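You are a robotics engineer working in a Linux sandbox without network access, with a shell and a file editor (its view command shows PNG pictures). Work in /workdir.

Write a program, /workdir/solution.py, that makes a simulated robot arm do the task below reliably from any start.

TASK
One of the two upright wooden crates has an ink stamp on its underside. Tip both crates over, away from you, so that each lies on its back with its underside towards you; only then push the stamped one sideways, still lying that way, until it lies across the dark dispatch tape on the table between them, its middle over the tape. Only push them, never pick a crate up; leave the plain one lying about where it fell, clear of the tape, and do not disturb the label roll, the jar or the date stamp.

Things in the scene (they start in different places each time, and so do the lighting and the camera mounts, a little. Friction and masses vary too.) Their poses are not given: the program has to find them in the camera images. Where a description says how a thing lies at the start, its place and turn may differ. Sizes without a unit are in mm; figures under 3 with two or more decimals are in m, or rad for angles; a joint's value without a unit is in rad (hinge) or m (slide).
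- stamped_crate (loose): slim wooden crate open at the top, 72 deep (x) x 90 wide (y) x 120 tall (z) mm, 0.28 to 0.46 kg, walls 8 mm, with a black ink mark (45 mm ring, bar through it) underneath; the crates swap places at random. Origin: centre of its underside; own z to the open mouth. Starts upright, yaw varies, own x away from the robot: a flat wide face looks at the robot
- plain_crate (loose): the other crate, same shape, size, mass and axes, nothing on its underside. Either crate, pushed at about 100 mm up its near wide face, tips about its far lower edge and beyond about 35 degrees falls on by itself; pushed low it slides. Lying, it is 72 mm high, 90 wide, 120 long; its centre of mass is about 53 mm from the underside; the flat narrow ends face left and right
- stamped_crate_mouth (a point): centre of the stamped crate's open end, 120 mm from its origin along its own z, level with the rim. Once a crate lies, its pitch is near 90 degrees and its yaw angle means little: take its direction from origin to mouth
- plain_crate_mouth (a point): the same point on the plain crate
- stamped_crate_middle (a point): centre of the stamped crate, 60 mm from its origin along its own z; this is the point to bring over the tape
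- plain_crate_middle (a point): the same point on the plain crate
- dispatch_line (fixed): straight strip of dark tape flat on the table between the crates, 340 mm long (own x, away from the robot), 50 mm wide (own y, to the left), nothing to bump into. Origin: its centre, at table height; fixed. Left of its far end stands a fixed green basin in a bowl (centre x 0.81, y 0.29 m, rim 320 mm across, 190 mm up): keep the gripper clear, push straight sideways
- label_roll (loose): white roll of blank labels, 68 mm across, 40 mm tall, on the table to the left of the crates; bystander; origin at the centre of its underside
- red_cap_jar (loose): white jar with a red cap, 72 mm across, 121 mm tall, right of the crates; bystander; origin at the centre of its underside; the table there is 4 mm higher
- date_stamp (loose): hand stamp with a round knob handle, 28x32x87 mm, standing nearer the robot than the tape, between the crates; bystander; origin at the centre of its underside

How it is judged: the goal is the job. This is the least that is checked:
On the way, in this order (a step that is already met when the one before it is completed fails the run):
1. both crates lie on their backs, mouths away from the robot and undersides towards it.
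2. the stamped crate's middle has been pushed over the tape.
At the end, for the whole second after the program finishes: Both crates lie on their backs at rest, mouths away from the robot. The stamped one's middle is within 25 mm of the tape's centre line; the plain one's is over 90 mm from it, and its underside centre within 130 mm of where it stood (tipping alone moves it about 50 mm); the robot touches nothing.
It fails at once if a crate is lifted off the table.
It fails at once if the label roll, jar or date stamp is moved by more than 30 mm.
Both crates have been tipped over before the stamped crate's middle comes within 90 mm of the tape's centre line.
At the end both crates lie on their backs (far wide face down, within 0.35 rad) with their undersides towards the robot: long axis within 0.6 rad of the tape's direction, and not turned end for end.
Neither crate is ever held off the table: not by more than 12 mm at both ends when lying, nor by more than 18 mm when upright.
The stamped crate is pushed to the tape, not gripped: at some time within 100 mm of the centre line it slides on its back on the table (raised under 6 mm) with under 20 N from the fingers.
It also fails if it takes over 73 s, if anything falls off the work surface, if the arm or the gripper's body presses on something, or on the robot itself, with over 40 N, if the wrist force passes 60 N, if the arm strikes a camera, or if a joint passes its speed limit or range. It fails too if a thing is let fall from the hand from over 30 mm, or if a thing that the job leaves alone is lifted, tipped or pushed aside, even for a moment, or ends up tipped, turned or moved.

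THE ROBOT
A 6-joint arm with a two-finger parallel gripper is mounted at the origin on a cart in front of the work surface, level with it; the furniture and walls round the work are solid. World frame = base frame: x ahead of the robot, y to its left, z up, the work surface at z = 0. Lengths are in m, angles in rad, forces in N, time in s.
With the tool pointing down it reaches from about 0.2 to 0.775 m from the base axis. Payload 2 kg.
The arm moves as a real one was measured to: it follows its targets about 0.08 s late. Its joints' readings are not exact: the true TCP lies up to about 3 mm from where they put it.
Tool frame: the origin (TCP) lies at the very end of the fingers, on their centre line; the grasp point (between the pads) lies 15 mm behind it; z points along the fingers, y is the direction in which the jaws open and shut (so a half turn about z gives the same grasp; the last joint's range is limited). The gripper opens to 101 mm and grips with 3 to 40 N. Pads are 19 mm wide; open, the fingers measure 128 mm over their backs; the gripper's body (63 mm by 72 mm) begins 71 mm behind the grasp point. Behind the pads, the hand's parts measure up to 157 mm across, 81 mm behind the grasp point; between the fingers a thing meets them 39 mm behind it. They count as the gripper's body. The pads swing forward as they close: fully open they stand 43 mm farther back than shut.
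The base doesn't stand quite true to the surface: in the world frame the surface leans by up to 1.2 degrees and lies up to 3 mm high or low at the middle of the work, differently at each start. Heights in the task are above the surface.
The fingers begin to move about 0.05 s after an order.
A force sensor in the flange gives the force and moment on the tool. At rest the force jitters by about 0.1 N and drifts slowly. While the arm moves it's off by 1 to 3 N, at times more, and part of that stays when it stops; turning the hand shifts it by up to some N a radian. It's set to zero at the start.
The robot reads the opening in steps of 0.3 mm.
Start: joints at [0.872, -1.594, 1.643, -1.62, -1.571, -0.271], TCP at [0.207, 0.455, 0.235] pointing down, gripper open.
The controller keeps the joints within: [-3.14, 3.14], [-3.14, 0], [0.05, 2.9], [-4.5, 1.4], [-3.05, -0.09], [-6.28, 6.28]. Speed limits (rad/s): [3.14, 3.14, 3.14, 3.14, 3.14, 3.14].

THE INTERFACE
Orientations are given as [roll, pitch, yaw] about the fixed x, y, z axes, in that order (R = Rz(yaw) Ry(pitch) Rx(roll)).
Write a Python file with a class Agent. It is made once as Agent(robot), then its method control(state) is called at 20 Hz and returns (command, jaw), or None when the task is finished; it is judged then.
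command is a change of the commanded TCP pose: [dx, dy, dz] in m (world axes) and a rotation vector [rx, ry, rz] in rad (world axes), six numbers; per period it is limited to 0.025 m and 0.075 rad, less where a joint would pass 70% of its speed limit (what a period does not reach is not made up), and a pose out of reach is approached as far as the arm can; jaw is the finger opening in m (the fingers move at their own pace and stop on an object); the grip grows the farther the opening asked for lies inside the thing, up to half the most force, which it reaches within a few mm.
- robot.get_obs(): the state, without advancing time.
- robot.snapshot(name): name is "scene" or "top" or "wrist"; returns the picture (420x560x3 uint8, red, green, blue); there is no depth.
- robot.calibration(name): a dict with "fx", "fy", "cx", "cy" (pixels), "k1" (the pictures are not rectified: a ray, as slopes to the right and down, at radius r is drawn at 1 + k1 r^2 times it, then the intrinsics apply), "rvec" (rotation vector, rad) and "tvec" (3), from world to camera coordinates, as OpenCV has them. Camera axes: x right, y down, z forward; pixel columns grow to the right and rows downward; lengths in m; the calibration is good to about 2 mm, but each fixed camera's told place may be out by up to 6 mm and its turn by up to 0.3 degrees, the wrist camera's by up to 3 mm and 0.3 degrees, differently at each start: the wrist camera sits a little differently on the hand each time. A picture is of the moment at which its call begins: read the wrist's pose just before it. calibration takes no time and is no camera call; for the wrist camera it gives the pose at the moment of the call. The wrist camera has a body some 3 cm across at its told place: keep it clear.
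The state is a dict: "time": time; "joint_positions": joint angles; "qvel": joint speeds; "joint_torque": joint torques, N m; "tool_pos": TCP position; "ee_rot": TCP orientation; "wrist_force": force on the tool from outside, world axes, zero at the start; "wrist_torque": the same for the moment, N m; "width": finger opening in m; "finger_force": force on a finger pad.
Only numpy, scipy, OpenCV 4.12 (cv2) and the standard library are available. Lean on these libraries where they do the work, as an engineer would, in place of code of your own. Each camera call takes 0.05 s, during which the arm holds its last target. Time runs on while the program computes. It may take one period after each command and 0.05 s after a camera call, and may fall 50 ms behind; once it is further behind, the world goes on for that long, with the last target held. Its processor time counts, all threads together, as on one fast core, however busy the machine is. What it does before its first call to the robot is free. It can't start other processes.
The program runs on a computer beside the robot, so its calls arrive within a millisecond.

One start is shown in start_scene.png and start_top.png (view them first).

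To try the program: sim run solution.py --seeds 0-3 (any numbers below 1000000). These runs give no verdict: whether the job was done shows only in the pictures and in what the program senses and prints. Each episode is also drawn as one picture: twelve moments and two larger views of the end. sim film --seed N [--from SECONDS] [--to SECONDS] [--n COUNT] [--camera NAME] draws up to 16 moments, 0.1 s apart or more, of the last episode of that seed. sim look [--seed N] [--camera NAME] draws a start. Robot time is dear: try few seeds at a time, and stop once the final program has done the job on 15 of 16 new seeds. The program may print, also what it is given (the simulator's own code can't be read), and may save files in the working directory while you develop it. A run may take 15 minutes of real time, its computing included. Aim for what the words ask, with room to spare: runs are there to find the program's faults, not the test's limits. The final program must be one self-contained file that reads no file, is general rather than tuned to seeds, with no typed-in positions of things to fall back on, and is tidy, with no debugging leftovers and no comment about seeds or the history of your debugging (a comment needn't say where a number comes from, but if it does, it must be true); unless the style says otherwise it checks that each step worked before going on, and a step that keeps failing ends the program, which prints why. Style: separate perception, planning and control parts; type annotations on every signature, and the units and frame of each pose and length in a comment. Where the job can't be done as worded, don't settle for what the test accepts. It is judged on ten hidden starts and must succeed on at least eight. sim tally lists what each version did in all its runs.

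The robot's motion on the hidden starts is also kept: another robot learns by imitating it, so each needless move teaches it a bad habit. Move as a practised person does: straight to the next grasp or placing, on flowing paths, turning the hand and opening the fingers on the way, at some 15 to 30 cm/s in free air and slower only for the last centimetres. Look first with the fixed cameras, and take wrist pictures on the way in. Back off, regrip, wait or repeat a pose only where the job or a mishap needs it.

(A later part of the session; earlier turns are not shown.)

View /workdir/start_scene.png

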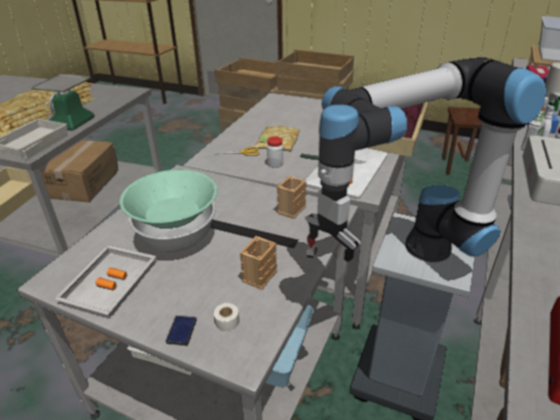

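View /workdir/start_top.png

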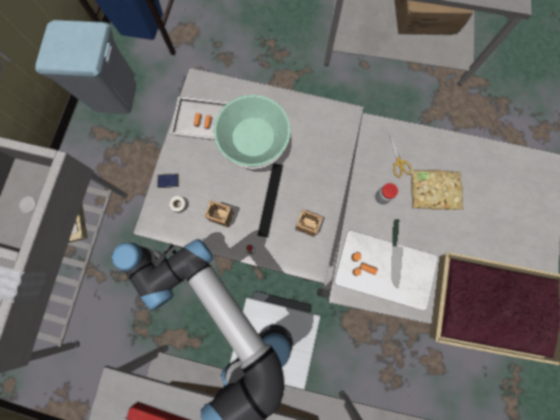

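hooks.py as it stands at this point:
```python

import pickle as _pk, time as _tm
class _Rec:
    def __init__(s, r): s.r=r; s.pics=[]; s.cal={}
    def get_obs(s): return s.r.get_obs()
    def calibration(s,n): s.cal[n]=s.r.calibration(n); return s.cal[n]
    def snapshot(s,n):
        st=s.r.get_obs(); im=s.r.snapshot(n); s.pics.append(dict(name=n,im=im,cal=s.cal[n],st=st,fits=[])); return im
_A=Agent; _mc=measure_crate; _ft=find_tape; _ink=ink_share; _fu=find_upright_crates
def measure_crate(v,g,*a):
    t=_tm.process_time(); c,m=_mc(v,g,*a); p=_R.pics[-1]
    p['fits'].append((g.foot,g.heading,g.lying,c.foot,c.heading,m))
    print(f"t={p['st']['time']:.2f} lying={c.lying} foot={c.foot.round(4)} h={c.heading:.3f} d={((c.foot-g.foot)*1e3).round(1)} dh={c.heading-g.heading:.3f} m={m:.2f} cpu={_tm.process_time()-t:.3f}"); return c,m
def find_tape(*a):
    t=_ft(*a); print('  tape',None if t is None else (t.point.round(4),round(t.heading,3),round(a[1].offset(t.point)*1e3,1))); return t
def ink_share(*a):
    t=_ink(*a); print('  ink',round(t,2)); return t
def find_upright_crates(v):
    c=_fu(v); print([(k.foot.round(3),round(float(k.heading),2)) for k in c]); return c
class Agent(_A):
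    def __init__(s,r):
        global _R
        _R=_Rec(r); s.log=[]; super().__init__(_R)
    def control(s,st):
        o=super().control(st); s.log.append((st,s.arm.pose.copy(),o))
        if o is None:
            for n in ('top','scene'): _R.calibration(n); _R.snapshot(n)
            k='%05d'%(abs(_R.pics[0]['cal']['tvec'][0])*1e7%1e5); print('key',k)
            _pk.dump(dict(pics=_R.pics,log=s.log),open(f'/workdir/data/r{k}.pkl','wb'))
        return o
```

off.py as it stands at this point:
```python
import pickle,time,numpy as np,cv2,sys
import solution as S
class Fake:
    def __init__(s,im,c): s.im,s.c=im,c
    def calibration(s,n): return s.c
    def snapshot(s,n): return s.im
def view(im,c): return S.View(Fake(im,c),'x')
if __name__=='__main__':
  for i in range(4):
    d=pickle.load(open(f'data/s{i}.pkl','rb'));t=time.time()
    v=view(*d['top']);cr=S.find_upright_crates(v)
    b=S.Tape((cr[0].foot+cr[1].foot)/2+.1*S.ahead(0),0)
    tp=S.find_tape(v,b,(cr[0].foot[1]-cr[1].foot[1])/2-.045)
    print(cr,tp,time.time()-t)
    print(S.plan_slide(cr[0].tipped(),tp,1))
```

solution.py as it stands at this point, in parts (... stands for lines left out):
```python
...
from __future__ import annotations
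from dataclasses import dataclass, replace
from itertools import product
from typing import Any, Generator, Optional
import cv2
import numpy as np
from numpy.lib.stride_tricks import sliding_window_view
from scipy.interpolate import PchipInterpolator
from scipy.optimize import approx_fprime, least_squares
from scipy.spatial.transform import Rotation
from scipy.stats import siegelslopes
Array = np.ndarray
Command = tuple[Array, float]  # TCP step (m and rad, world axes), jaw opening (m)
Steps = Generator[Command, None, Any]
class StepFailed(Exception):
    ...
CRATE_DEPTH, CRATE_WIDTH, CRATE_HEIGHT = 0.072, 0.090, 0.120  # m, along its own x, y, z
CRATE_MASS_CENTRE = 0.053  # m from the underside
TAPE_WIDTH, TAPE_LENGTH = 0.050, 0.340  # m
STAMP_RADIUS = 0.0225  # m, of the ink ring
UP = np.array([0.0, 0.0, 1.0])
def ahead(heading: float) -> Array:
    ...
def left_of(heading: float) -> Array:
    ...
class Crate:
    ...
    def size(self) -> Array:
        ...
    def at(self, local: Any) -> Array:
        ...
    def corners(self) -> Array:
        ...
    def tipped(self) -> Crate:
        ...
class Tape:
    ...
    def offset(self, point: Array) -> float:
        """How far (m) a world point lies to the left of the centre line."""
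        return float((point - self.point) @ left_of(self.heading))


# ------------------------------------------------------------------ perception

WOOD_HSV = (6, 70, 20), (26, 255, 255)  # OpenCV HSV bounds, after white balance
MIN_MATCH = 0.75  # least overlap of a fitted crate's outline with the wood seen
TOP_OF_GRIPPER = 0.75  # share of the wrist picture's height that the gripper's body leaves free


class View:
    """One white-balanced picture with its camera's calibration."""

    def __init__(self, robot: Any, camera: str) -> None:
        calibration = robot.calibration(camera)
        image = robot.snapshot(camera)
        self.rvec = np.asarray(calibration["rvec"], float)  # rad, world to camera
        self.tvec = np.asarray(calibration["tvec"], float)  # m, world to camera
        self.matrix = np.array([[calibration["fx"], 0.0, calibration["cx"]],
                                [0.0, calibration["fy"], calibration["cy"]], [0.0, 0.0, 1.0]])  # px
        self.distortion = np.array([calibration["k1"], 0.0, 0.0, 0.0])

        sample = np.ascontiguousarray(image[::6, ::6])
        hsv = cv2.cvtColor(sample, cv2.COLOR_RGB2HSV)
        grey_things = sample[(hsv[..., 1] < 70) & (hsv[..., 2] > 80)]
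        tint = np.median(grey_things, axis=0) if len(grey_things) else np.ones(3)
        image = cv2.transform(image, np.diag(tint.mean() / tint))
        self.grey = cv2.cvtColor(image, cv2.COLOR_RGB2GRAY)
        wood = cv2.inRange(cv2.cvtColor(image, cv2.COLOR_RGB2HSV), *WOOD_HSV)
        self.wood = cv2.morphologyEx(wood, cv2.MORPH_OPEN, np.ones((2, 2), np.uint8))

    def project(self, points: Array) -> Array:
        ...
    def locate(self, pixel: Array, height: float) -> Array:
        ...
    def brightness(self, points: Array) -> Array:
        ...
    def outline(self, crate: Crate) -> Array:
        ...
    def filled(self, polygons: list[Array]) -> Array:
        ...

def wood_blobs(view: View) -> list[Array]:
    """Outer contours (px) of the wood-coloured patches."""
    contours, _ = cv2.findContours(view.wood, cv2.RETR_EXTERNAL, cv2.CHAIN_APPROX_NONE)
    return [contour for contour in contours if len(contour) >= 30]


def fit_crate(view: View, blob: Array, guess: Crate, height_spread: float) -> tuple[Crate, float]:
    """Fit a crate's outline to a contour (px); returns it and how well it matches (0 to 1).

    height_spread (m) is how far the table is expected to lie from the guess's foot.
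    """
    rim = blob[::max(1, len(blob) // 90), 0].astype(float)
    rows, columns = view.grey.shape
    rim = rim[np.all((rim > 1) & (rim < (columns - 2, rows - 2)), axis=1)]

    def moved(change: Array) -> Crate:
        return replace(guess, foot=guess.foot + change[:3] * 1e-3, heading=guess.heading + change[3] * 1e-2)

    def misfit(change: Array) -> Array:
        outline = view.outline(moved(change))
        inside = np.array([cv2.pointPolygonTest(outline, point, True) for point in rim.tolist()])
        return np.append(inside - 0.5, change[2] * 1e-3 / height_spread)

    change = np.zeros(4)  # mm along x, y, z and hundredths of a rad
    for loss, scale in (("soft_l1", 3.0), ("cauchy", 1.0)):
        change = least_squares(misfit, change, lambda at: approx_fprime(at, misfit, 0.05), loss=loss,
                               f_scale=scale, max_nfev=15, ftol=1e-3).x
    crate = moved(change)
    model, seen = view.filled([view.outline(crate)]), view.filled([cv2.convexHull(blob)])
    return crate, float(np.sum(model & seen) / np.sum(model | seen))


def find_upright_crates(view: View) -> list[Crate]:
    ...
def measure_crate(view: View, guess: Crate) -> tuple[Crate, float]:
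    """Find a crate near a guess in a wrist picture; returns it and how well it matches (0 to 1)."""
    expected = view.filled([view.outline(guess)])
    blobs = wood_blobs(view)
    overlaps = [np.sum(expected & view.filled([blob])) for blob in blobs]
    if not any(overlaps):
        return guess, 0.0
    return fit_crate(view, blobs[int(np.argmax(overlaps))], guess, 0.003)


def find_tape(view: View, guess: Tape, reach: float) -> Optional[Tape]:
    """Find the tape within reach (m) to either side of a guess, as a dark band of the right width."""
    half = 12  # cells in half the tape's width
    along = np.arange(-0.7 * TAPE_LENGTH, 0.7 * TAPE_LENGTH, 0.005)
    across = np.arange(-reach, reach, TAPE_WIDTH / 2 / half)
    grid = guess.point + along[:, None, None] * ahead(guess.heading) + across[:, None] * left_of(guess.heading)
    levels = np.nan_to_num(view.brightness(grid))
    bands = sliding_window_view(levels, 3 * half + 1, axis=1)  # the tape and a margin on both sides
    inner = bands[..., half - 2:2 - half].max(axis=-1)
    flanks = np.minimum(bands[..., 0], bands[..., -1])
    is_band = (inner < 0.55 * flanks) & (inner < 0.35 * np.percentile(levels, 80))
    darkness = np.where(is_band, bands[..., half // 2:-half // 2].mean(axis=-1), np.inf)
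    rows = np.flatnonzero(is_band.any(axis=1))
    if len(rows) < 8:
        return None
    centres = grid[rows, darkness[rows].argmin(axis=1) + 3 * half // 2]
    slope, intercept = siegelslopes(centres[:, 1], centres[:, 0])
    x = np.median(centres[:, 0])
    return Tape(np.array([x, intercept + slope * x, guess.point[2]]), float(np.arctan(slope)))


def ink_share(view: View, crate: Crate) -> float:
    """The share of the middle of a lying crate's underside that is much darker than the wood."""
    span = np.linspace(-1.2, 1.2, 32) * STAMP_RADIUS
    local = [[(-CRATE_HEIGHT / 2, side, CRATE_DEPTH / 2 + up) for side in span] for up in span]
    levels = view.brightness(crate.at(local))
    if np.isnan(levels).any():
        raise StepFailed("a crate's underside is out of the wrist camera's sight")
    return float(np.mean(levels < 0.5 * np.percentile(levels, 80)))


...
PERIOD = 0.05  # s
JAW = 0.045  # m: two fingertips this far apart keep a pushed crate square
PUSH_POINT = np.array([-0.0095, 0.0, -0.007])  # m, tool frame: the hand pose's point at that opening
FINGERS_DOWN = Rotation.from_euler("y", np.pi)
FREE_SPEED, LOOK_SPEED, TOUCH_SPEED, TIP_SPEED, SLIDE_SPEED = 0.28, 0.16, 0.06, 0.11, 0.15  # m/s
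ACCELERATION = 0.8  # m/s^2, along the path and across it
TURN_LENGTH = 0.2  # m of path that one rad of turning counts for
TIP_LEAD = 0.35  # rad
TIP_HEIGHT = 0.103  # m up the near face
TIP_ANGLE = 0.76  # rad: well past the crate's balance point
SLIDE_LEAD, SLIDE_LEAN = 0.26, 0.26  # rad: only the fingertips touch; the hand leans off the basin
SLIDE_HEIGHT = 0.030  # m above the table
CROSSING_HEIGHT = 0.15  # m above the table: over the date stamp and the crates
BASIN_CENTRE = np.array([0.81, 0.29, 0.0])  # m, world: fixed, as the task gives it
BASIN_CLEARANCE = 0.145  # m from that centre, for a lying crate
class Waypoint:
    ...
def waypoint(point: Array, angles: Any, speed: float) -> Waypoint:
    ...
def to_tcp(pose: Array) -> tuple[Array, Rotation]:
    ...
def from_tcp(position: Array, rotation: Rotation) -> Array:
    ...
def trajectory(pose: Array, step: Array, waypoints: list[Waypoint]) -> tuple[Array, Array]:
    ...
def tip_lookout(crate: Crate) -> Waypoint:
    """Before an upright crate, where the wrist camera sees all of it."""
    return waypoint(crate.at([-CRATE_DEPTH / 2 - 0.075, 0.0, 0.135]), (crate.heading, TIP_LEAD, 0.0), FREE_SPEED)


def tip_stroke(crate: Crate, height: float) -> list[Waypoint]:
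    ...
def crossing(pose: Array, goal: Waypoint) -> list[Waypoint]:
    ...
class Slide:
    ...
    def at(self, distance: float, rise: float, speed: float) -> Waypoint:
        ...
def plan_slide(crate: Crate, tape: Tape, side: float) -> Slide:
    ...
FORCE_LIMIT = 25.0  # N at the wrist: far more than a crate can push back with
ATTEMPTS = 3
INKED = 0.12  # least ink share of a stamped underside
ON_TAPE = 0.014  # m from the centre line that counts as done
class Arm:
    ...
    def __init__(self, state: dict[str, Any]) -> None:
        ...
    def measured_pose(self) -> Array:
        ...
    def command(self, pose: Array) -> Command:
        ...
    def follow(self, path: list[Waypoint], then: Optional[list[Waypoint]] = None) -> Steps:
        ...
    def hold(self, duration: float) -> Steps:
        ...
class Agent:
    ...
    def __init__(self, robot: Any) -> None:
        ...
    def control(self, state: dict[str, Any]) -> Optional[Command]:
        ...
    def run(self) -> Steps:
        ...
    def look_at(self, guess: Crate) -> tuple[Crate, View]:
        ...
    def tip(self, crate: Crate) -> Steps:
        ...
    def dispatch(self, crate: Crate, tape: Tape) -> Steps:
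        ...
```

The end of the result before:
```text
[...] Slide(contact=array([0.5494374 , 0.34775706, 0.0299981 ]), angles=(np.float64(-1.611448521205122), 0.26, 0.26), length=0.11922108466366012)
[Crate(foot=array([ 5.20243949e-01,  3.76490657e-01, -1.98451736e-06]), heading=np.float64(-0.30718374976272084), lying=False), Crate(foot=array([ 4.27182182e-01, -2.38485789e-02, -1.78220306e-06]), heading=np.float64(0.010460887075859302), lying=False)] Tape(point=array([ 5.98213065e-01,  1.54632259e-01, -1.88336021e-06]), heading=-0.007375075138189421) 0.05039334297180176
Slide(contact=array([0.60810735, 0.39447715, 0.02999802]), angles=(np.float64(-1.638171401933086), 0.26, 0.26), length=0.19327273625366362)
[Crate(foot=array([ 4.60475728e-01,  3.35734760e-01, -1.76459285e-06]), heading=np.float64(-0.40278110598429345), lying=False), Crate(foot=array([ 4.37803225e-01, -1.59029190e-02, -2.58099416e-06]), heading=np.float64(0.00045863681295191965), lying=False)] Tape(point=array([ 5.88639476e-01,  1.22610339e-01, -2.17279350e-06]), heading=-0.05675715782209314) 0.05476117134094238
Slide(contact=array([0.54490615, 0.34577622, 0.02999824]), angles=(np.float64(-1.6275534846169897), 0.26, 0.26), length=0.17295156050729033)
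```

```bash
cd /workdir; sim run dev.py --seeds 1; ls pics
```

```text
seed 1: ran (3.5 s)
  peaks (forces smoothed over 0.04 s; joint_speed as a share of its limit): {'wrist_N': 1.74, 'joint_speed': 0.54}
  printed:
    [(array([ 0.459,  0.307, -0.   ]), 0.08), (array([ 0.497, -0.013, -0.   ]), 0.12)]
      tape (array([ 0.5649,  0.1834, -0.    ]), -0.04, 36.4)
    t=2.05 lying=False foot=[ 0.4998  0.2998 -0.018 ] h=-0.010 d=[ 41.2  -7.4 -18. ] dh=-0.085 m=0.74 cpu=0.044
    Stopped: a crate is not where it should be (match 0.74).
    key 37677
seed 1 drawn, picture: /workdir/pics/film_9_1.png
1 run
b.png
film_9_1.png
m.png
o.png
s.png
w.png
```

```bash
cd /workdir; cat > show.py <<'E'
from off import *
def sheet(keys,out='pics/d.png',cols=3,refit=False):
  ims=[]
  for k in keys:
    d=pickle.load(open(f'data/r{k}.pkl','rb'))
    for p in d['pics']:
        if p['name']!='wrist': continue
        v=view(p['im'],p['cal']);im=p['im'].copy()
        cs,_=cv2.findContours(v.wood,cv2.RETR_EXTERNAL,cv2.CHAIN_APPROX_NONE);cv2.drawContours(im,cs,-1,(255,0,255),1)
        for gf,gh,ly,f,h,m in p['fits']:
            c=S.Crate(f,h,ly)
            if refit: c,m=S.measure_crate(v,S.Crate(gf,gh,ly)); print(k,c.foot.round(4),round(c.heading,3),round(m,2))
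            cv2.polylines(im,[v.outline(S.Crate(gf,gh,ly)).astype(np.int32)],True,(0,128,255),1)
            cv2.polylines(im,[np.rint(v.outline(c)).astype(np.int32)],True,(0,255,0),1)
        cv2.putText(im,f"{k} {p['st']['time']:.2f}",(5,15),0,.5,(255,0,0),1)
        ims.append(im)
  while len(ims)%cols: ims.append(ims[0]*0)
  cv2.imwrite(out,np.vstack([np.hstack(ims[i:i+cols]) for i in range(0,len(ims),cols)])[...,::-1])
if __name__=='__main__': sheet([a for a in sys.argv[1:] if a!='-r'],refit='-r' in sys.argv)
E
python show.py 37677
```

View /workdir/pics/d.png

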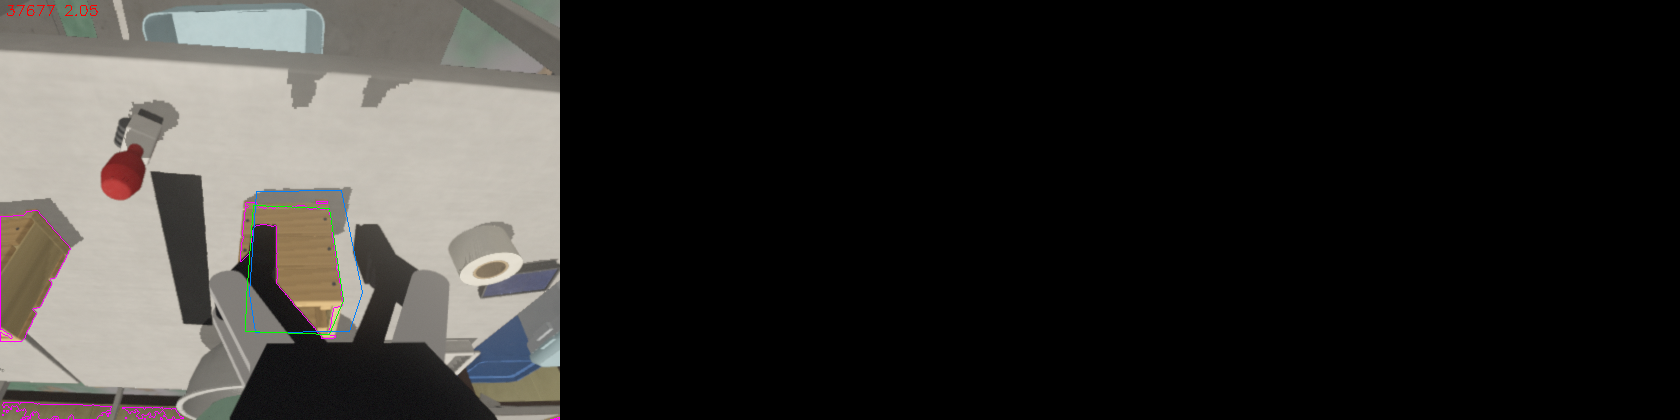

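```bash
cd /workdir; python - <<'E'
s=open('solution.py').read()
s=s.replace('''TOP_OF_GRIPPER = 0.75  # share of the wrist picture's height that the gripper's body leaves free
''','''# px (column, row): what the gripper hides in the wrist picture at the working jaw opening
GRIPPER_OUTLINE = np.array([
    (228, 419), (243, 385), (210, 320), (210, 273), (232, 268), (248, 254), (252, 225), (277, 225),
    (277, 283), (326, 342), (352, 342), (372, 285), (355, 252), (355, 225), (379, 225), (395, 254),
    (418, 270), (449, 273), (449, 360), (498, 419)], np.int32)
GRIPPER_MARGIN = 9  # px, for the play in the camera's mount
''')
s=s.replace('''np.ones((2, 2), np.uint8))
''','''np.ones((3, 3), np.uint8))

        hidden = np.pad(np.zeros_like(self.grey)[2:-2, 2:-2], 2, constant_values=1)
        if camera == "wrist":
            cv2.fillPoly(hidden, [GRIPPER_OUTLINE], 1)
            cv2.polylines(hidden, [GRIPPER_OUTLINE], True, 1, 2 * GRIPPER_MARGIN)
        self.clear = hidden == 0  # where neither the gripper nor the picture's edge cuts things off
''')
a=s.index('def fit_crate'); b=s.index('    def moved')
s=s[:a]+'''def fit_crate(view: View, contour: Array, guess: Crate, height_spread: float) -> tuple[Crate, float]:
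    """Fit a crate's outline to contour points (px); returns it and how well it matches (0 to 1).

    height_spread (m) is how far the table is expected to lie from the guess's foot.
    """
    rim = contour[:, 0][view.clear[contour[:, 0, 1], contour[:, 0, 0]]].astype(float)
    rim = rim[::max(1, len(rim) // 90)]

'''+s[b:]
s=s.replace('''view.filled([cv2.convexHull(blob)])
    return crate, float(np.sum(model & seen) / np.sum(model | seen))''','''view.filled([cv2.convexHull(contour)])
    return crate, float(np.sum(model & seen & view.clear) / max(1, np.sum((model | seen) & view.clear)))''')
a=s.index('    blobs = wood_blobs(view)'); b=s.index('def find_tape')
s=s[:a]+'''    pieces = [blob for blob in wood_blobs(view) if np.mean(expected[view.filled([blob])]) > 0.2]
    if not pieces:
        return guess, 0.0
    return fit_crate(view, np.vstack(pieces), guess, 0.003)


'''+s[b:]
s=s.replace("- 0.075, 0.0, 0.135]","- 0.06, 0.0, 0.165]")
open('solution.py','w').write(s)
E
sed -i "s/def view(im,c): return S.View(Fake(im,c),'x')/def view(im,c): return S.View(Fake(im,c),'wrist' if c['fx']<340 else 'top')/" off.py
python show.py 37677 -r; cat solution.py hooks.py > dev.py;  sim run dev.py --seeds 1
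```

```text
37677 [0.4736 0.2919 0.0068] 0.003 0.95
seed 1: ran (9.15 s)
  peaks (forces smoothed over 0.04 s; joint_speed as a share of its limit): {'wrist_N': 2.73, 'joint_speed': 0.54}
  printed:
    [(array([ 0.463,  0.312, -0.   ]), 0.07), (array([ 0.502, -0.009, -0.   ]), 0.12)]
      tape (array([ 0.5668,  0.1831, -0.    ]), -0.042, 31.9)
    t=2.05 lying=False foot=[0.476  0.2936 0.0053] h=0.062 d=[ 12.9 -18.1   5.3] dh=-0.008 m=0.96 cpu=0.032
    t=4.05 lying=True foot=[ 0.5931  0.3121 -0.0185] h=0.139 d=[ 21.3  12.6 -23.8] dh=0.077 m=0.80 cpu=0.024
      ink 0.09
    t=5.65 lying=False foot=[ 0.5136 -0.022   0.0028] h=0.107 d=[ 12.1 -12.7   2.8] dh=-0.014 m=0.96 cpu=0.028
    t=7.70 lying=True foot=[ 6.165e-01  5.000e-04 -1.090e-02] h=0.175 d=[  7.5  12.3 -13.7] dh=0.068 m=0.91 cpu=0.024
      ink 0.0
    Stopped: cannot tell which crate is stamped (ink shares 0.09 and 0.00).
    key 37677
seed 1 drawn, picture: /workdir/pics/film_10_1.png
1 run
```

```bash
cd /workdir; python show.py 37677
```

View /workdir/pics/d.png

View /workdir/pics/film_10_1.png

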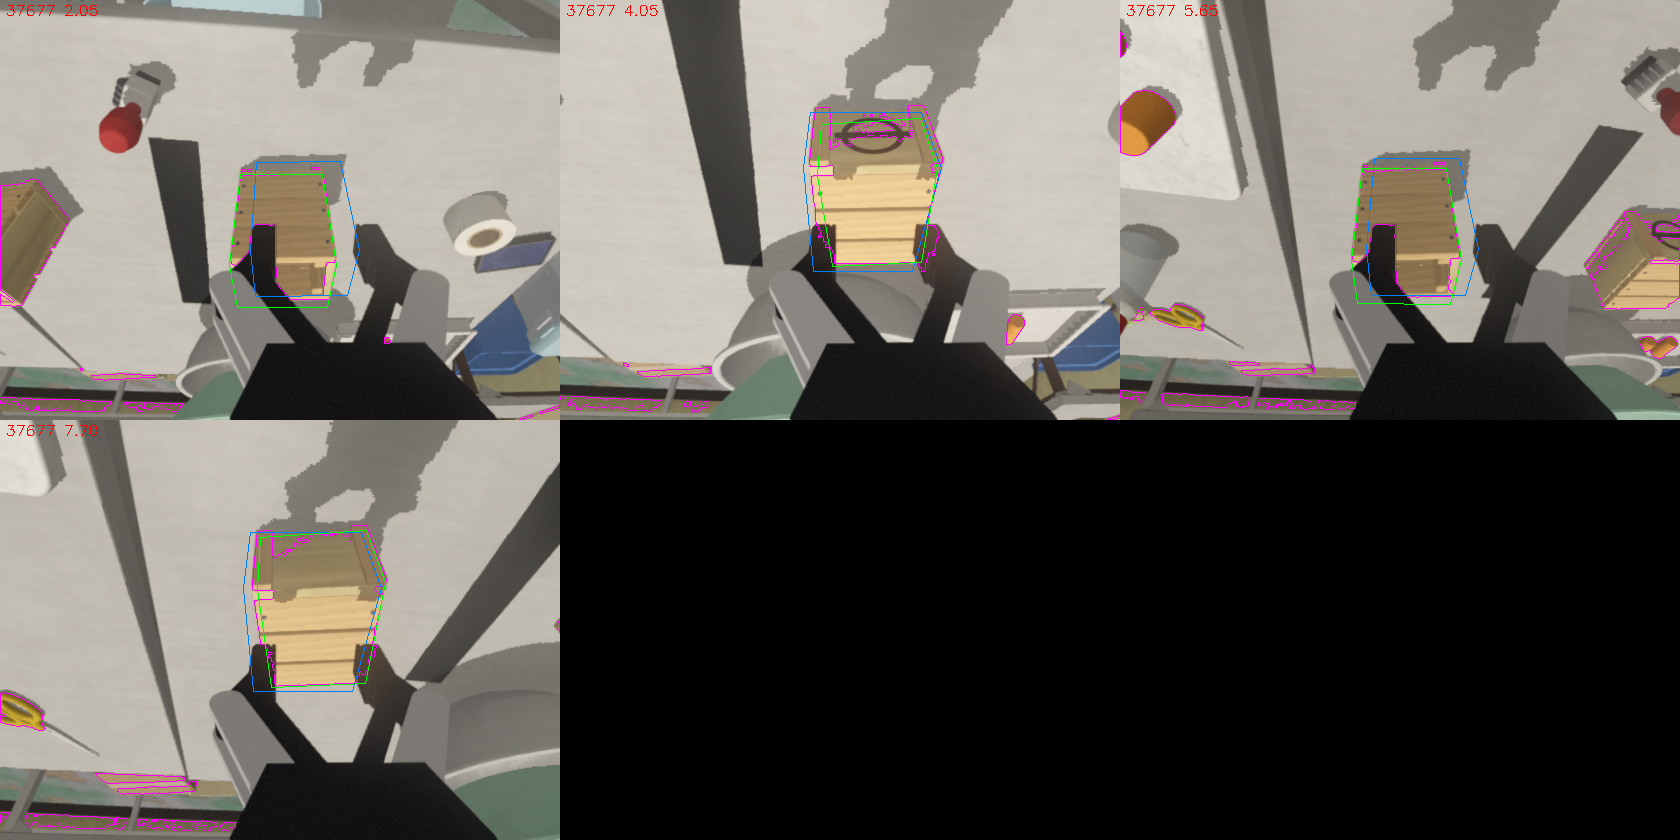

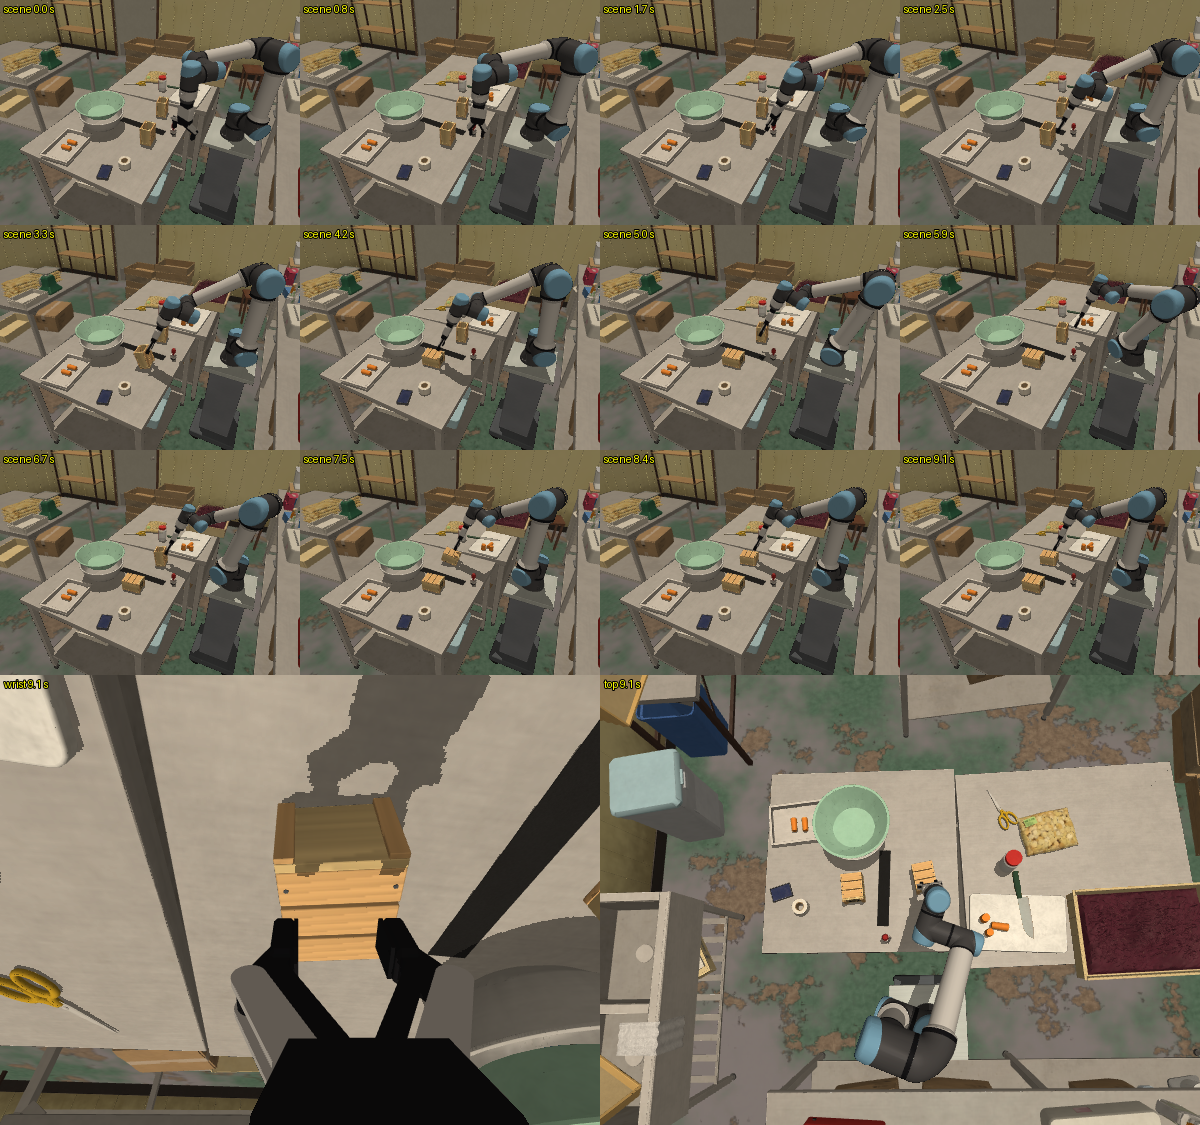

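```bash
cd /workdir; cat > c.py <<'E'
from off import *
d=pickle.load(open('data/r37677.pkl','rb'));o=[]
for p in d['pics'][1:5]:
    im=p['im'].astype(float); 
    s=p['im'][::6,::6].copy();h=cv2.cvtColor(s,cv2.COLOR_RGB2HSV);t=np.median(s[(h[...,1]<70)&(h[...,2]>80)],0);im*=t.mean()/t
    c=im[...,0]-im[...,2]
    o.append(np.vstack([p['im'][90:320,200:420,::-1],cv2.applyColorMap(np.clip(c*4,0,255).astype(np.uint8),cv2.COLORMAP_JET)[90:320,200:420]]))
    print(p['st']['qvel'].round(2),p['st']['width'])
cv2.imwrite('pics/c.png',cv2.resize(np.hstack(o),None,fx=2.2,fy=2.2,interpolation=cv2.INTER_NEAREST))
for st,pose,c in d['log']:
    from scipy.spatial.transform import Rotation as R
    m=S.from_tcp(st['tool_pos'],R.from_euler('xyz',st['ee_rot']))
    print(f"{st['time']:.2f}",m.round(3),pose.round(3),st['wrist_force'].round(1))
E
python c.py | awk 'NR<5||NR%2'
```

View /workdir/pics/c.png

```text
[-0.26  0.18  0.12 -0.42  0.13 -0.49] 0.044872
[ 0. -0. -0.  0. -0.  0.] 0.044872
[-0.27 -0.05  0.03  0.06  0.07 -0.28] 0.044872
[ 0. -0. -0. -0. -0.  0.] 0.044872
0.00 [ 0.203  0.446  0.242 -1.999 -0.     0.   ] [ 2.040e-01  4.460e-01  2.420e-01 -1.993e+00  1.000e-03  0.000e+00] [0. 0. 0.]
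0.15 [ 2.040e-01  4.460e-01  2.420e-01 -1.994e+00  1.000e-03  0.000e+00] [ 0.207  0.444  0.241 -1.96   0.007  0.   ] [-0.5  0.6  0.2]
0.25 [ 0.206  0.444  0.241 -1.967  0.005  0.   ] [ 0.212  0.439  0.238 -1.89   0.018  0.   ] [-0.   0.9 -0.5]
0.35 [ 0.211  0.44   0.239 -1.907  0.015  0.   ] [ 0.22   0.432  0.234 -1.787  0.036  0.   ] [-0.2  1.   0.7]
0.45 [ 2.180e-01  4.340e-01  2.350e-01 -1.812e+00  3.100e-02  1.000e-03] [ 0.23   0.424  0.23  -1.666  0.056  0.   ] [-0.1  1.3  0.8]
0.55 [ 2.280e-01  4.260e-01  2.310e-01 -1.696e+00  5.100e-02  1.000e-03] [ 0.239  0.415  0.225 -1.545  0.077  0.   ] [1.2 2.8 1. ]
0.65 [ 2.370e-01  4.170e-01  2.260e-01 -1.575e+00  7.200e-02  1.000e-03] [ 0.249  0.407  0.221 -1.423  0.097  0.   ] [ 1.2  2.4 -0.7]
0.75 [ 2.470e-01  4.090e-01  2.220e-01 -1.454e+00  9.200e-02  1.000e-03] [ 0.259  0.399  0.216 -1.302  0.118  0.   ] [ 1.5  3.3 -1.6]
0.85 [ 2.560e-01  4.010e-01  2.170e-01 -1.333e+00  1.120e-01  1.000e-03] [ 0.268  0.39   0.212 -1.181  0.138  0.   ] [0.7 2.6 0.1]
0.95 [ 2.660e-01  3.930e-01  2.130e-01 -1.212e+00  1.330e-01  1.000e-03] [ 0.278  0.382  0.207 -1.06   0.159  0.   ] [1.5 3.8 0.3]
1.05 [ 2.750e-01  3.840e-01  2.080e-01 -1.091e+00  1.530e-01  1.000e-03] [ 0.287  0.374  0.203 -0.939  0.179  0.   ] [0.5 3.8 1.2]
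1.15 [ 0.285  0.376  0.204 -0.969  0.174  0.001] [ 0.296  0.365  0.199 -0.815  0.2    0.   ] [ 0.3  4.2 -1.2]
1.25 [ 0.294  0.368  0.2   -0.846  0.195  0.001] [ 0.303  0.357  0.196 -0.689  0.222  0.   ] [1.3 5.1 0.7]
1.35 [ 0.301  0.359  0.197 -0.721  0.216  0.001] [ 0.31   0.348  0.194 -0.563  0.243  0.   ] [0.6 5.6 0.7]
1.45 [ 0.308  0.351  0.194 -0.595  0.237  0.001] [ 0.316  0.34   0.191 -0.437  0.264  0.   ] [ 1.6  7.  -0.1]
1.55 [ 0.315  0.342  0.192 -0.468  0.258  0.001] [ 0.323  0.331  0.188 -0.311  0.286  0.   ] [-0.   7.2  0.6]
1.65 [ 0.322  0.333  0.189 -0.342  0.279  0.001] [ 0.331  0.323  0.185 -0.186  0.307  0.   ] [-1.2  8.1  0.1]
1.75 [ 0.329  0.325  0.186 -0.217  0.301  0.001] [ 0.341  0.314  0.18  -0.065  0.327  0.   ] [-1.6  7.3  0.1]
1.85 [ 0.339  0.317  0.182 -0.096  0.321  0.001] [0.353 0.308 0.174 0.031 0.344 0.   ] [-1.2  7.6  2.9]
1.95 [0.35  0.309 0.176 0.006 0.339 0.001] [0.365 0.305 0.166 0.069 0.35  0.   ] [-1.1  7.1  0.2]
2.05 [0.362 0.306 0.168 0.058 0.348 0.   ] [0.375 0.305 0.157 0.069 0.35  0.   ] [-1.8  6.4  0.8]
2.20 [0.374 0.305 0.159 0.069 0.35  0.   ] [0.385 0.302 0.144 0.068 0.35  0.   ] [-1.8  7.6  0.7]
2.30 [0.383 0.303 0.148 0.068 0.35  0.   ] [0.394 0.299 0.132 0.066 0.35  0.   ] [-1.1  7.7  1. ]
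2.40 [0.392 0.3   0.135 0.067 0.35  0.   ] [0.404 0.295 0.12  0.064 0.35  0.   ] [-1.8  6.7  1.6]
2.50 [ 0.401  0.296  0.123  0.065  0.35  -0.   ] [0.416 0.291 0.11  0.062 0.35  0.   ] [-1.9  7.6  0.4]
2.60 [ 0.413  0.292  0.113  0.063  0.35  -0.   ] [0.425 0.29  0.108 0.062 0.35  0.   ] [-2.4  7.4 -0.2]
2.70 [ 0.423  0.29   0.109  0.062  0.349 -0.   ] [0.431 0.291 0.108 0.062 0.35  0.   ] [-1.7  6.7  0.6]
2.80 [ 0.43   0.291  0.108  0.062  0.35  -0.   ] [0.437 0.291 0.108 0.062 0.35  0.   ] [-2.2  7.1  0.8]
2.90 [0.436 0.291 0.108 0.062 0.35  0.   ] [0.444 0.292 0.11  0.062 0.35  0.   ] [-4.9  7.1  1.9]
3.00 [ 0.442  0.292  0.109  0.062  0.349 -0.   ] [0.453 0.292 0.116 0.062 0.35  0.   ] [-5.1  6.7  1.2]
3.10 [ 0.451  0.292  0.114  0.062  0.349 -0.   ] [0.463 0.293 0.121 0.062 0.35  0.   ] [-3.3  6.9 -0.2]
3.20 [0.461 0.293 0.12  0.062 0.35  0.   ] [0.473 0.293 0.125 0.062 0.35  0.   ] [-1.9  7.  -0.3]
3.30 [0.471 0.293 0.124 0.062 0.35  0.   ] [0.484 0.294 0.128 0.062 0.35  0.   ] [-3.1  6.9  0.1]
3.40 [0.481 0.294 0.127 0.062 0.35  0.   ] [0.495 0.295 0.13  0.062 0.35  0.   ] [-2.3  6.5  0.8]
3.50 [0.492 0.295 0.129 0.062 0.35  0.   ] [0.506 0.295 0.131 0.062 0.35  0.   ] [-2.3  7.4 -0.3]
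3.60 [0.503 0.295 0.131 0.062 0.35  0.   ] [0.517 0.296 0.131 0.062 0.35  0.   ] [-1.9  6.7 -0.5]
3.70 [0.514 0.296 0.131 0.062 0.35  0.   ] [0.527 0.297 0.13  0.062 0.35  0.   ] [-2.2  6.7 -0.4]
3.80 [0.524 0.297 0.13  0.062 0.35  0.   ] [0.531 0.297 0.13  0.062 0.35  0.   ] [-0.8  7.2  0.4]
3.90 [ 0.53   0.297  0.13   0.061  0.35  -0.   ] [0.531 0.297 0.13  0.062 0.35  0.   ] [-2.   7.1  0.8]
4.00 [ 0.531  0.297  0.129  0.062  0.35  -0.   ] [0.531 0.297 0.13  0.062 0.35  0.   ] [-2.   7.2  0.8]
4.15 [0.531 0.297 0.13  0.062 0.35  0.   ] [0.529 0.293 0.13  0.062 0.35  0.   ] [-1.9  7.4  0.6]
4.25 [0.529 0.294 0.13  0.062 0.35  0.   ] [0.525 0.282 0.132 0.064 0.35  0.   ] [-1.6  7.6  0. ]
4.35 [0.526 0.285 0.131 0.064 0.35  0.   ] [0.518 0.264 0.134 0.068 0.35  0.   ] [-1.2  8.4  0.6]
4.45 [0.519 0.268 0.134 0.068 0.35  0.   ] [0.508 0.239 0.138 0.073 0.35  0.   ] [-1.6  8.   0.8]
4.55 [ 0.51   0.245  0.137  0.072  0.35  -0.   ] [0.498 0.213 0.141 0.077 0.35  0.   ] [0.1 8.1 1.4]
4.65 [ 0.5    0.219  0.14   0.077  0.35  -0.   ] [0.488 0.187 0.144 0.082 0.35  0.   ] [-0.5  6.5  0.7]
4.75 [0.49  0.193 0.144 0.081 0.35  0.   ] [0.477 0.161 0.147 0.087 0.35  0.   ] [-1.   7.6  1.3]
4.85 [ 0.48   0.168  0.147  0.086  0.35  -0.   ] [0.467 0.135 0.15  0.092 0.35  0.   ] [-0.9  7.4  0.8]
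4.95 [0.47  0.142 0.15  0.091 0.35  0.   ] [0.457 0.109 0.153 0.097 0.35  0.   ] [-2.5  6.4 -0.1]
5.05 [ 0.46   0.116  0.152  0.096  0.35  -0.   ] [0.447 0.083 0.155 0.102 0.35  0.   ] [-3.   7.1  0.3]
5.15 [ 0.45   0.09   0.155  0.101  0.35  -0.   ] [0.437 0.057 0.158 0.107 0.35  0.   ] [-1.8  6.9  1. ]
5.25 [ 0.44   0.064  0.157  0.106  0.35  -0.   ] [0.427 0.031 0.16  0.112 0.35  0.   ] [-1.9  8.2 -1.1]
5.35 [ 0.429  0.038  0.16   0.111  0.35  -0.   ] [0.417 0.007 0.163 0.116 0.35  0.   ] [-2.   5.9  0.6]
5.45 [ 0.42   0.013  0.162  0.115  0.35  -0.   ] [ 0.41  -0.01   0.164  0.119  0.35   0.   ] [-1.7  6.5  0. ]
5.55 [ 0.412 -0.006  0.164  0.118  0.35  -0.   ] [ 0.406 -0.02   0.165  0.121  0.35   0.   ] [-1.4  6.3  0.9]
5.65 [ 0.408 -0.018  0.165  0.12   0.35  -0.001] [ 0.409 -0.021  0.159  0.121  0.35   0.   ] [-2.4  6.2  0.4]
5.80 [ 0.409 -0.021  0.16   0.121  0.351 -0.001] [ 0.416 -0.023  0.147  0.12   0.35   0.   ] [-2.3  7.   1.5]
5.90 [ 0.414 -0.023  0.15   0.12   0.351 -0.001] [ 0.424 -0.024  0.133  0.116  0.35   0.   ] [-3.2  7.7  1. ]
6.00 [ 0.422 -0.024  0.137  0.117  0.35  -0.   ] [ 0.435 -0.026  0.121  0.113  0.35   0.   ] [-3.3  6.   1.1]
6.10 [ 0.432 -0.025  0.124  0.114  0.35  -0.   ] [ 0.447 -0.027  0.111  0.109  0.35   0.   ] [-2.9  7.5  0.4]
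6.20 [ 0.444 -0.027  0.114  0.11   0.35   0.   ] [ 0.459 -0.027  0.106  0.107  0.35   0.   ] [-3.2  8.   0.6]
6.30 [ 0.456 -0.027  0.107  0.108  0.349  0.   ] [ 0.466 -0.027  0.106  0.107  0.35   0.   ] [-1.4  7.  -0.6]
6.40 [ 0.464 -0.027  0.106  0.107  0.349  0.   ] [ 0.472 -0.027  0.106  0.107  0.35   0.   ] [-2.3  7.6  0.9]
6.50 [ 0.47  -0.027  0.106  0.107  0.35   0.   ] [ 0.478 -0.026  0.106  0.107  0.35   0.   ] [-4.   6.3  1.6]
6.60 [ 0.477 -0.026  0.106  0.107  0.35   0.   ] [ 0.487 -0.025  0.11   0.107  0.35   0.   ] [-4.4  6.9  1.3]
6.70 [ 0.484 -0.025  0.109  0.107  0.349  0.   ] [ 0.496 -0.024  0.116  0.107  0.35   0.   ] [-4.6  6.   0.7]
6.80 [ 0.493 -0.024  0.115  0.107  0.35   0.   ] [ 0.506 -0.023  0.121  0.107  0.35   0.   ] [-3.1  7.5 -0.9]
6.90 [ 0.503 -0.023  0.119  0.107  0.35  -0.   ] [ 0.516 -0.022  0.124  0.107  0.35   0.   ] [-2.7  6.9 -0.2]
7.00 [ 0.513 -0.022  0.123  0.107  0.35  -0.   ] [ 0.527 -0.021  0.126  0.107  0.35   0.   ] [-2.7  6.8  0.4]
7.10 [ 0.524 -0.021  0.126  0.107  0.35  -0.   ] [ 0.538 -0.019  0.128  0.107  0.35   0.   ] [-3.1  7.3  0.8]
7.20 [ 0.535 -0.02   0.128  0.107  0.35  -0.   ] [ 0.548 -0.018  0.128  0.107  0.35   0.   ] [-3.   7.   0.2]
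7.30 [ 0.546 -0.019  0.128  0.107  0.35  -0.   ] [ 0.559 -0.017  0.128  0.107  0.35   0.   ] [-2.5  6.2 -0.1]
7.40 [ 0.557 -0.017  0.128  0.107  0.35  -0.   ] [ 0.567 -0.016  0.127  0.107  0.35   0.   ] [-2.1  6.7  0.5]
7.50 [ 0.565 -0.016  0.127  0.107  0.35   0.   ] [ 0.568 -0.016  0.127  0.107  0.35   0.   ] [-1.5  7.1  1.1]
7.60 [ 0.568 -0.016  0.127  0.107  0.35   0.   ] [ 0.568 -0.016  0.127  0.107  0.35   0.   ] [-1.9  7.2  0.5]
7.70 [ 0.568 -0.016  0.127  0.107  0.35   0.   ] [ 0.568 -0.016  0.127  0.107  0.35   0.   ] [-1.9  6.8  0.5]
```

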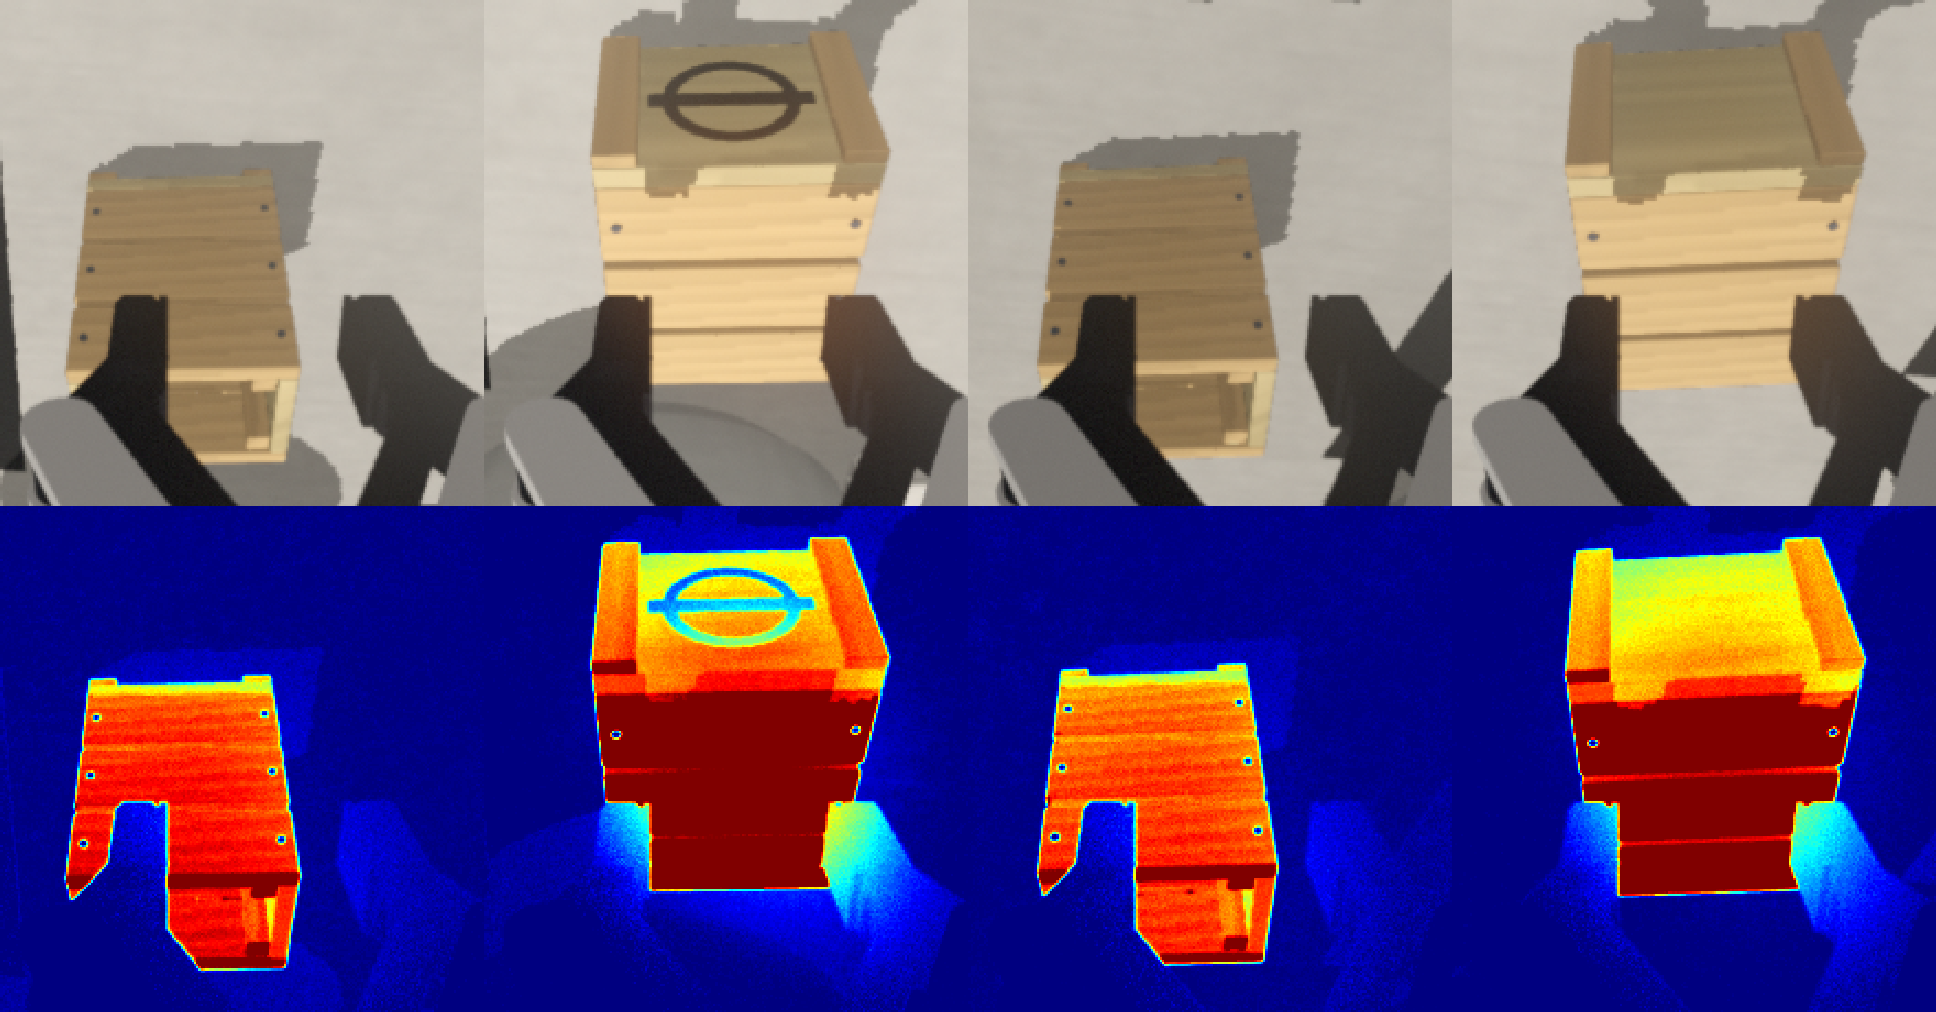

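```bash
cd /workdir; python - <<'E'
s=open('solution.py').read()
s=s.replace('''WOOD_HSV = (6, 70, 20), (26, 255, 255)  # OpenCV HSV bounds, after white balance''','''WOOD_HSV = (5, 35, 55), (30, 255, 255)  # OpenCV HSV bounds, after white balance
WOOD_WARMTH = 20  # least excess of red over blue, in grey levels''')
s=s.replace('''*WOOD_HSV)
''','''*WOOD_HSV)
        wood[cv2.subtract(image[..., 0], image[..., 2]) < WOOD_WARMTH] = 0
''')
s=s.replace('''    rim = contour[:, 0][view.clear[contour[:, 0, 1], contour[:, 0, 0]]].astype(float)
    rim = rim[::max(1, len(rim) // 90)]
''','''    hull = cv2.convexHull(contour)
    rim = contour[:, 0][view.clear[contour[:, 0, 1], contour[:, 0, 0]]].astype(float)
    rim = rim[depths(hull, rim) < 2.0]  # not the notches between the slats and the runners
    rim = rim[::max(1, len(rim) // 90)]
''')
s=s.replace('''        outline = view.outline(moved(change))
        inside = np.array([cv2.pointPolygonTest(outline, point, True) for point in rim.tolist()])
        return np.append(inside - 0.5,''','''        return np.append(depths(view.outline(moved(change)), rim) - 0.5,''')
s=s.replace("view.filled([cv2.convexHull(contour)])","view.filled([hull])")
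s=s.replace('''def fit_crate(''','''def depths(polygon: Array, points: Array) -> Array:
    """How far (px) points lie inside a polygon; negative outside."""
    return np.array([cv2.pointPolygonTest(polygon, point, True) for point in points.tolist()])


def fit_crate(''')
s=s.replace("0.5 * np.percentile(levels, 80)))","0.7 * np.median(levels)))")
open('solution.py','w').write(s)
E
python off.py | grep Crate; python show.py 37677 -r
```

View /workdir/pics/d.png

```text
[Crate(foot=array([ 5.38368858e-01,  4.25214068e-01, -3.44204022e-07]), heading=np.float64(0.03504404512604565), lying=False), Crate(foot=array([ 4.84418828e-01, -9.23118060e-02,  1.48146234e-06]), heading=np.float64(-0.17673513611855918), lying=False)] Tape(point=array([5.90893843e-01, 1.81646527e-01, 5.68629159e-07]), heading=0.08314123188844087) 0.059828996658325195
[Crate(foot=array([ 4.64206548e-01,  3.06960681e-01, -4.85815027e-07]), heading=np.float64(0.09574343706750611), lying=False), Crate(foot=array([ 5.03518838e-01, -1.12416982e-02,  2.54479342e-07]), heading=np.float64(0.1634851718470625), lying=False)] Tape(point=array([ 5.65862693e-01,  1.83341635e-01, -1.15667843e-07]), heading=-0.04164257909858824) 0.05467629432678223
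[Crate(foot=array([ 5.26870939e-01,  3.82040713e-01, -1.60681989e-06]), heading=np.float64(-0.17356788291316275), lying=False), Crate(foot=array([ 4.34162733e-01, -1.91413446e-02,  5.73616293e-07]), heading=np.float64(0.005899274371641692), lying=False)] Tape(point=array([ 5.97516836e-01,  1.55025322e-01, -5.16601801e-07]), heading=0.0) 0.04579877853393555
[Crate(foot=array([ 4.68378748e-01,  3.41765297e-01, -2.11133075e-06]), heading=np.float64(-0.23061616694396236), lying=False), Crate(foot=array([ 4.43591439e-01, -1.25617044e-02, -3.85304572e-07]), heading=np.float64(0.046090986849798614), lying=False)] Tape(point=array([ 5.90485094e-01,  1.22549501e-01, -1.24831766e-06]), heading=-0.05613897493192735) 0.047226667404174805
37677 [0.471  0.294  0.0006] 0.084 0.99
37677 [ 5.679e-01  3.031e-01 -4.000e-04] 0.086 0.96
37677 [ 0.5091 -0.0209 -0.0009] 0.164 0.99
37677 [ 0.6052 -0.0044 -0.0018] 0.168 0.98
```

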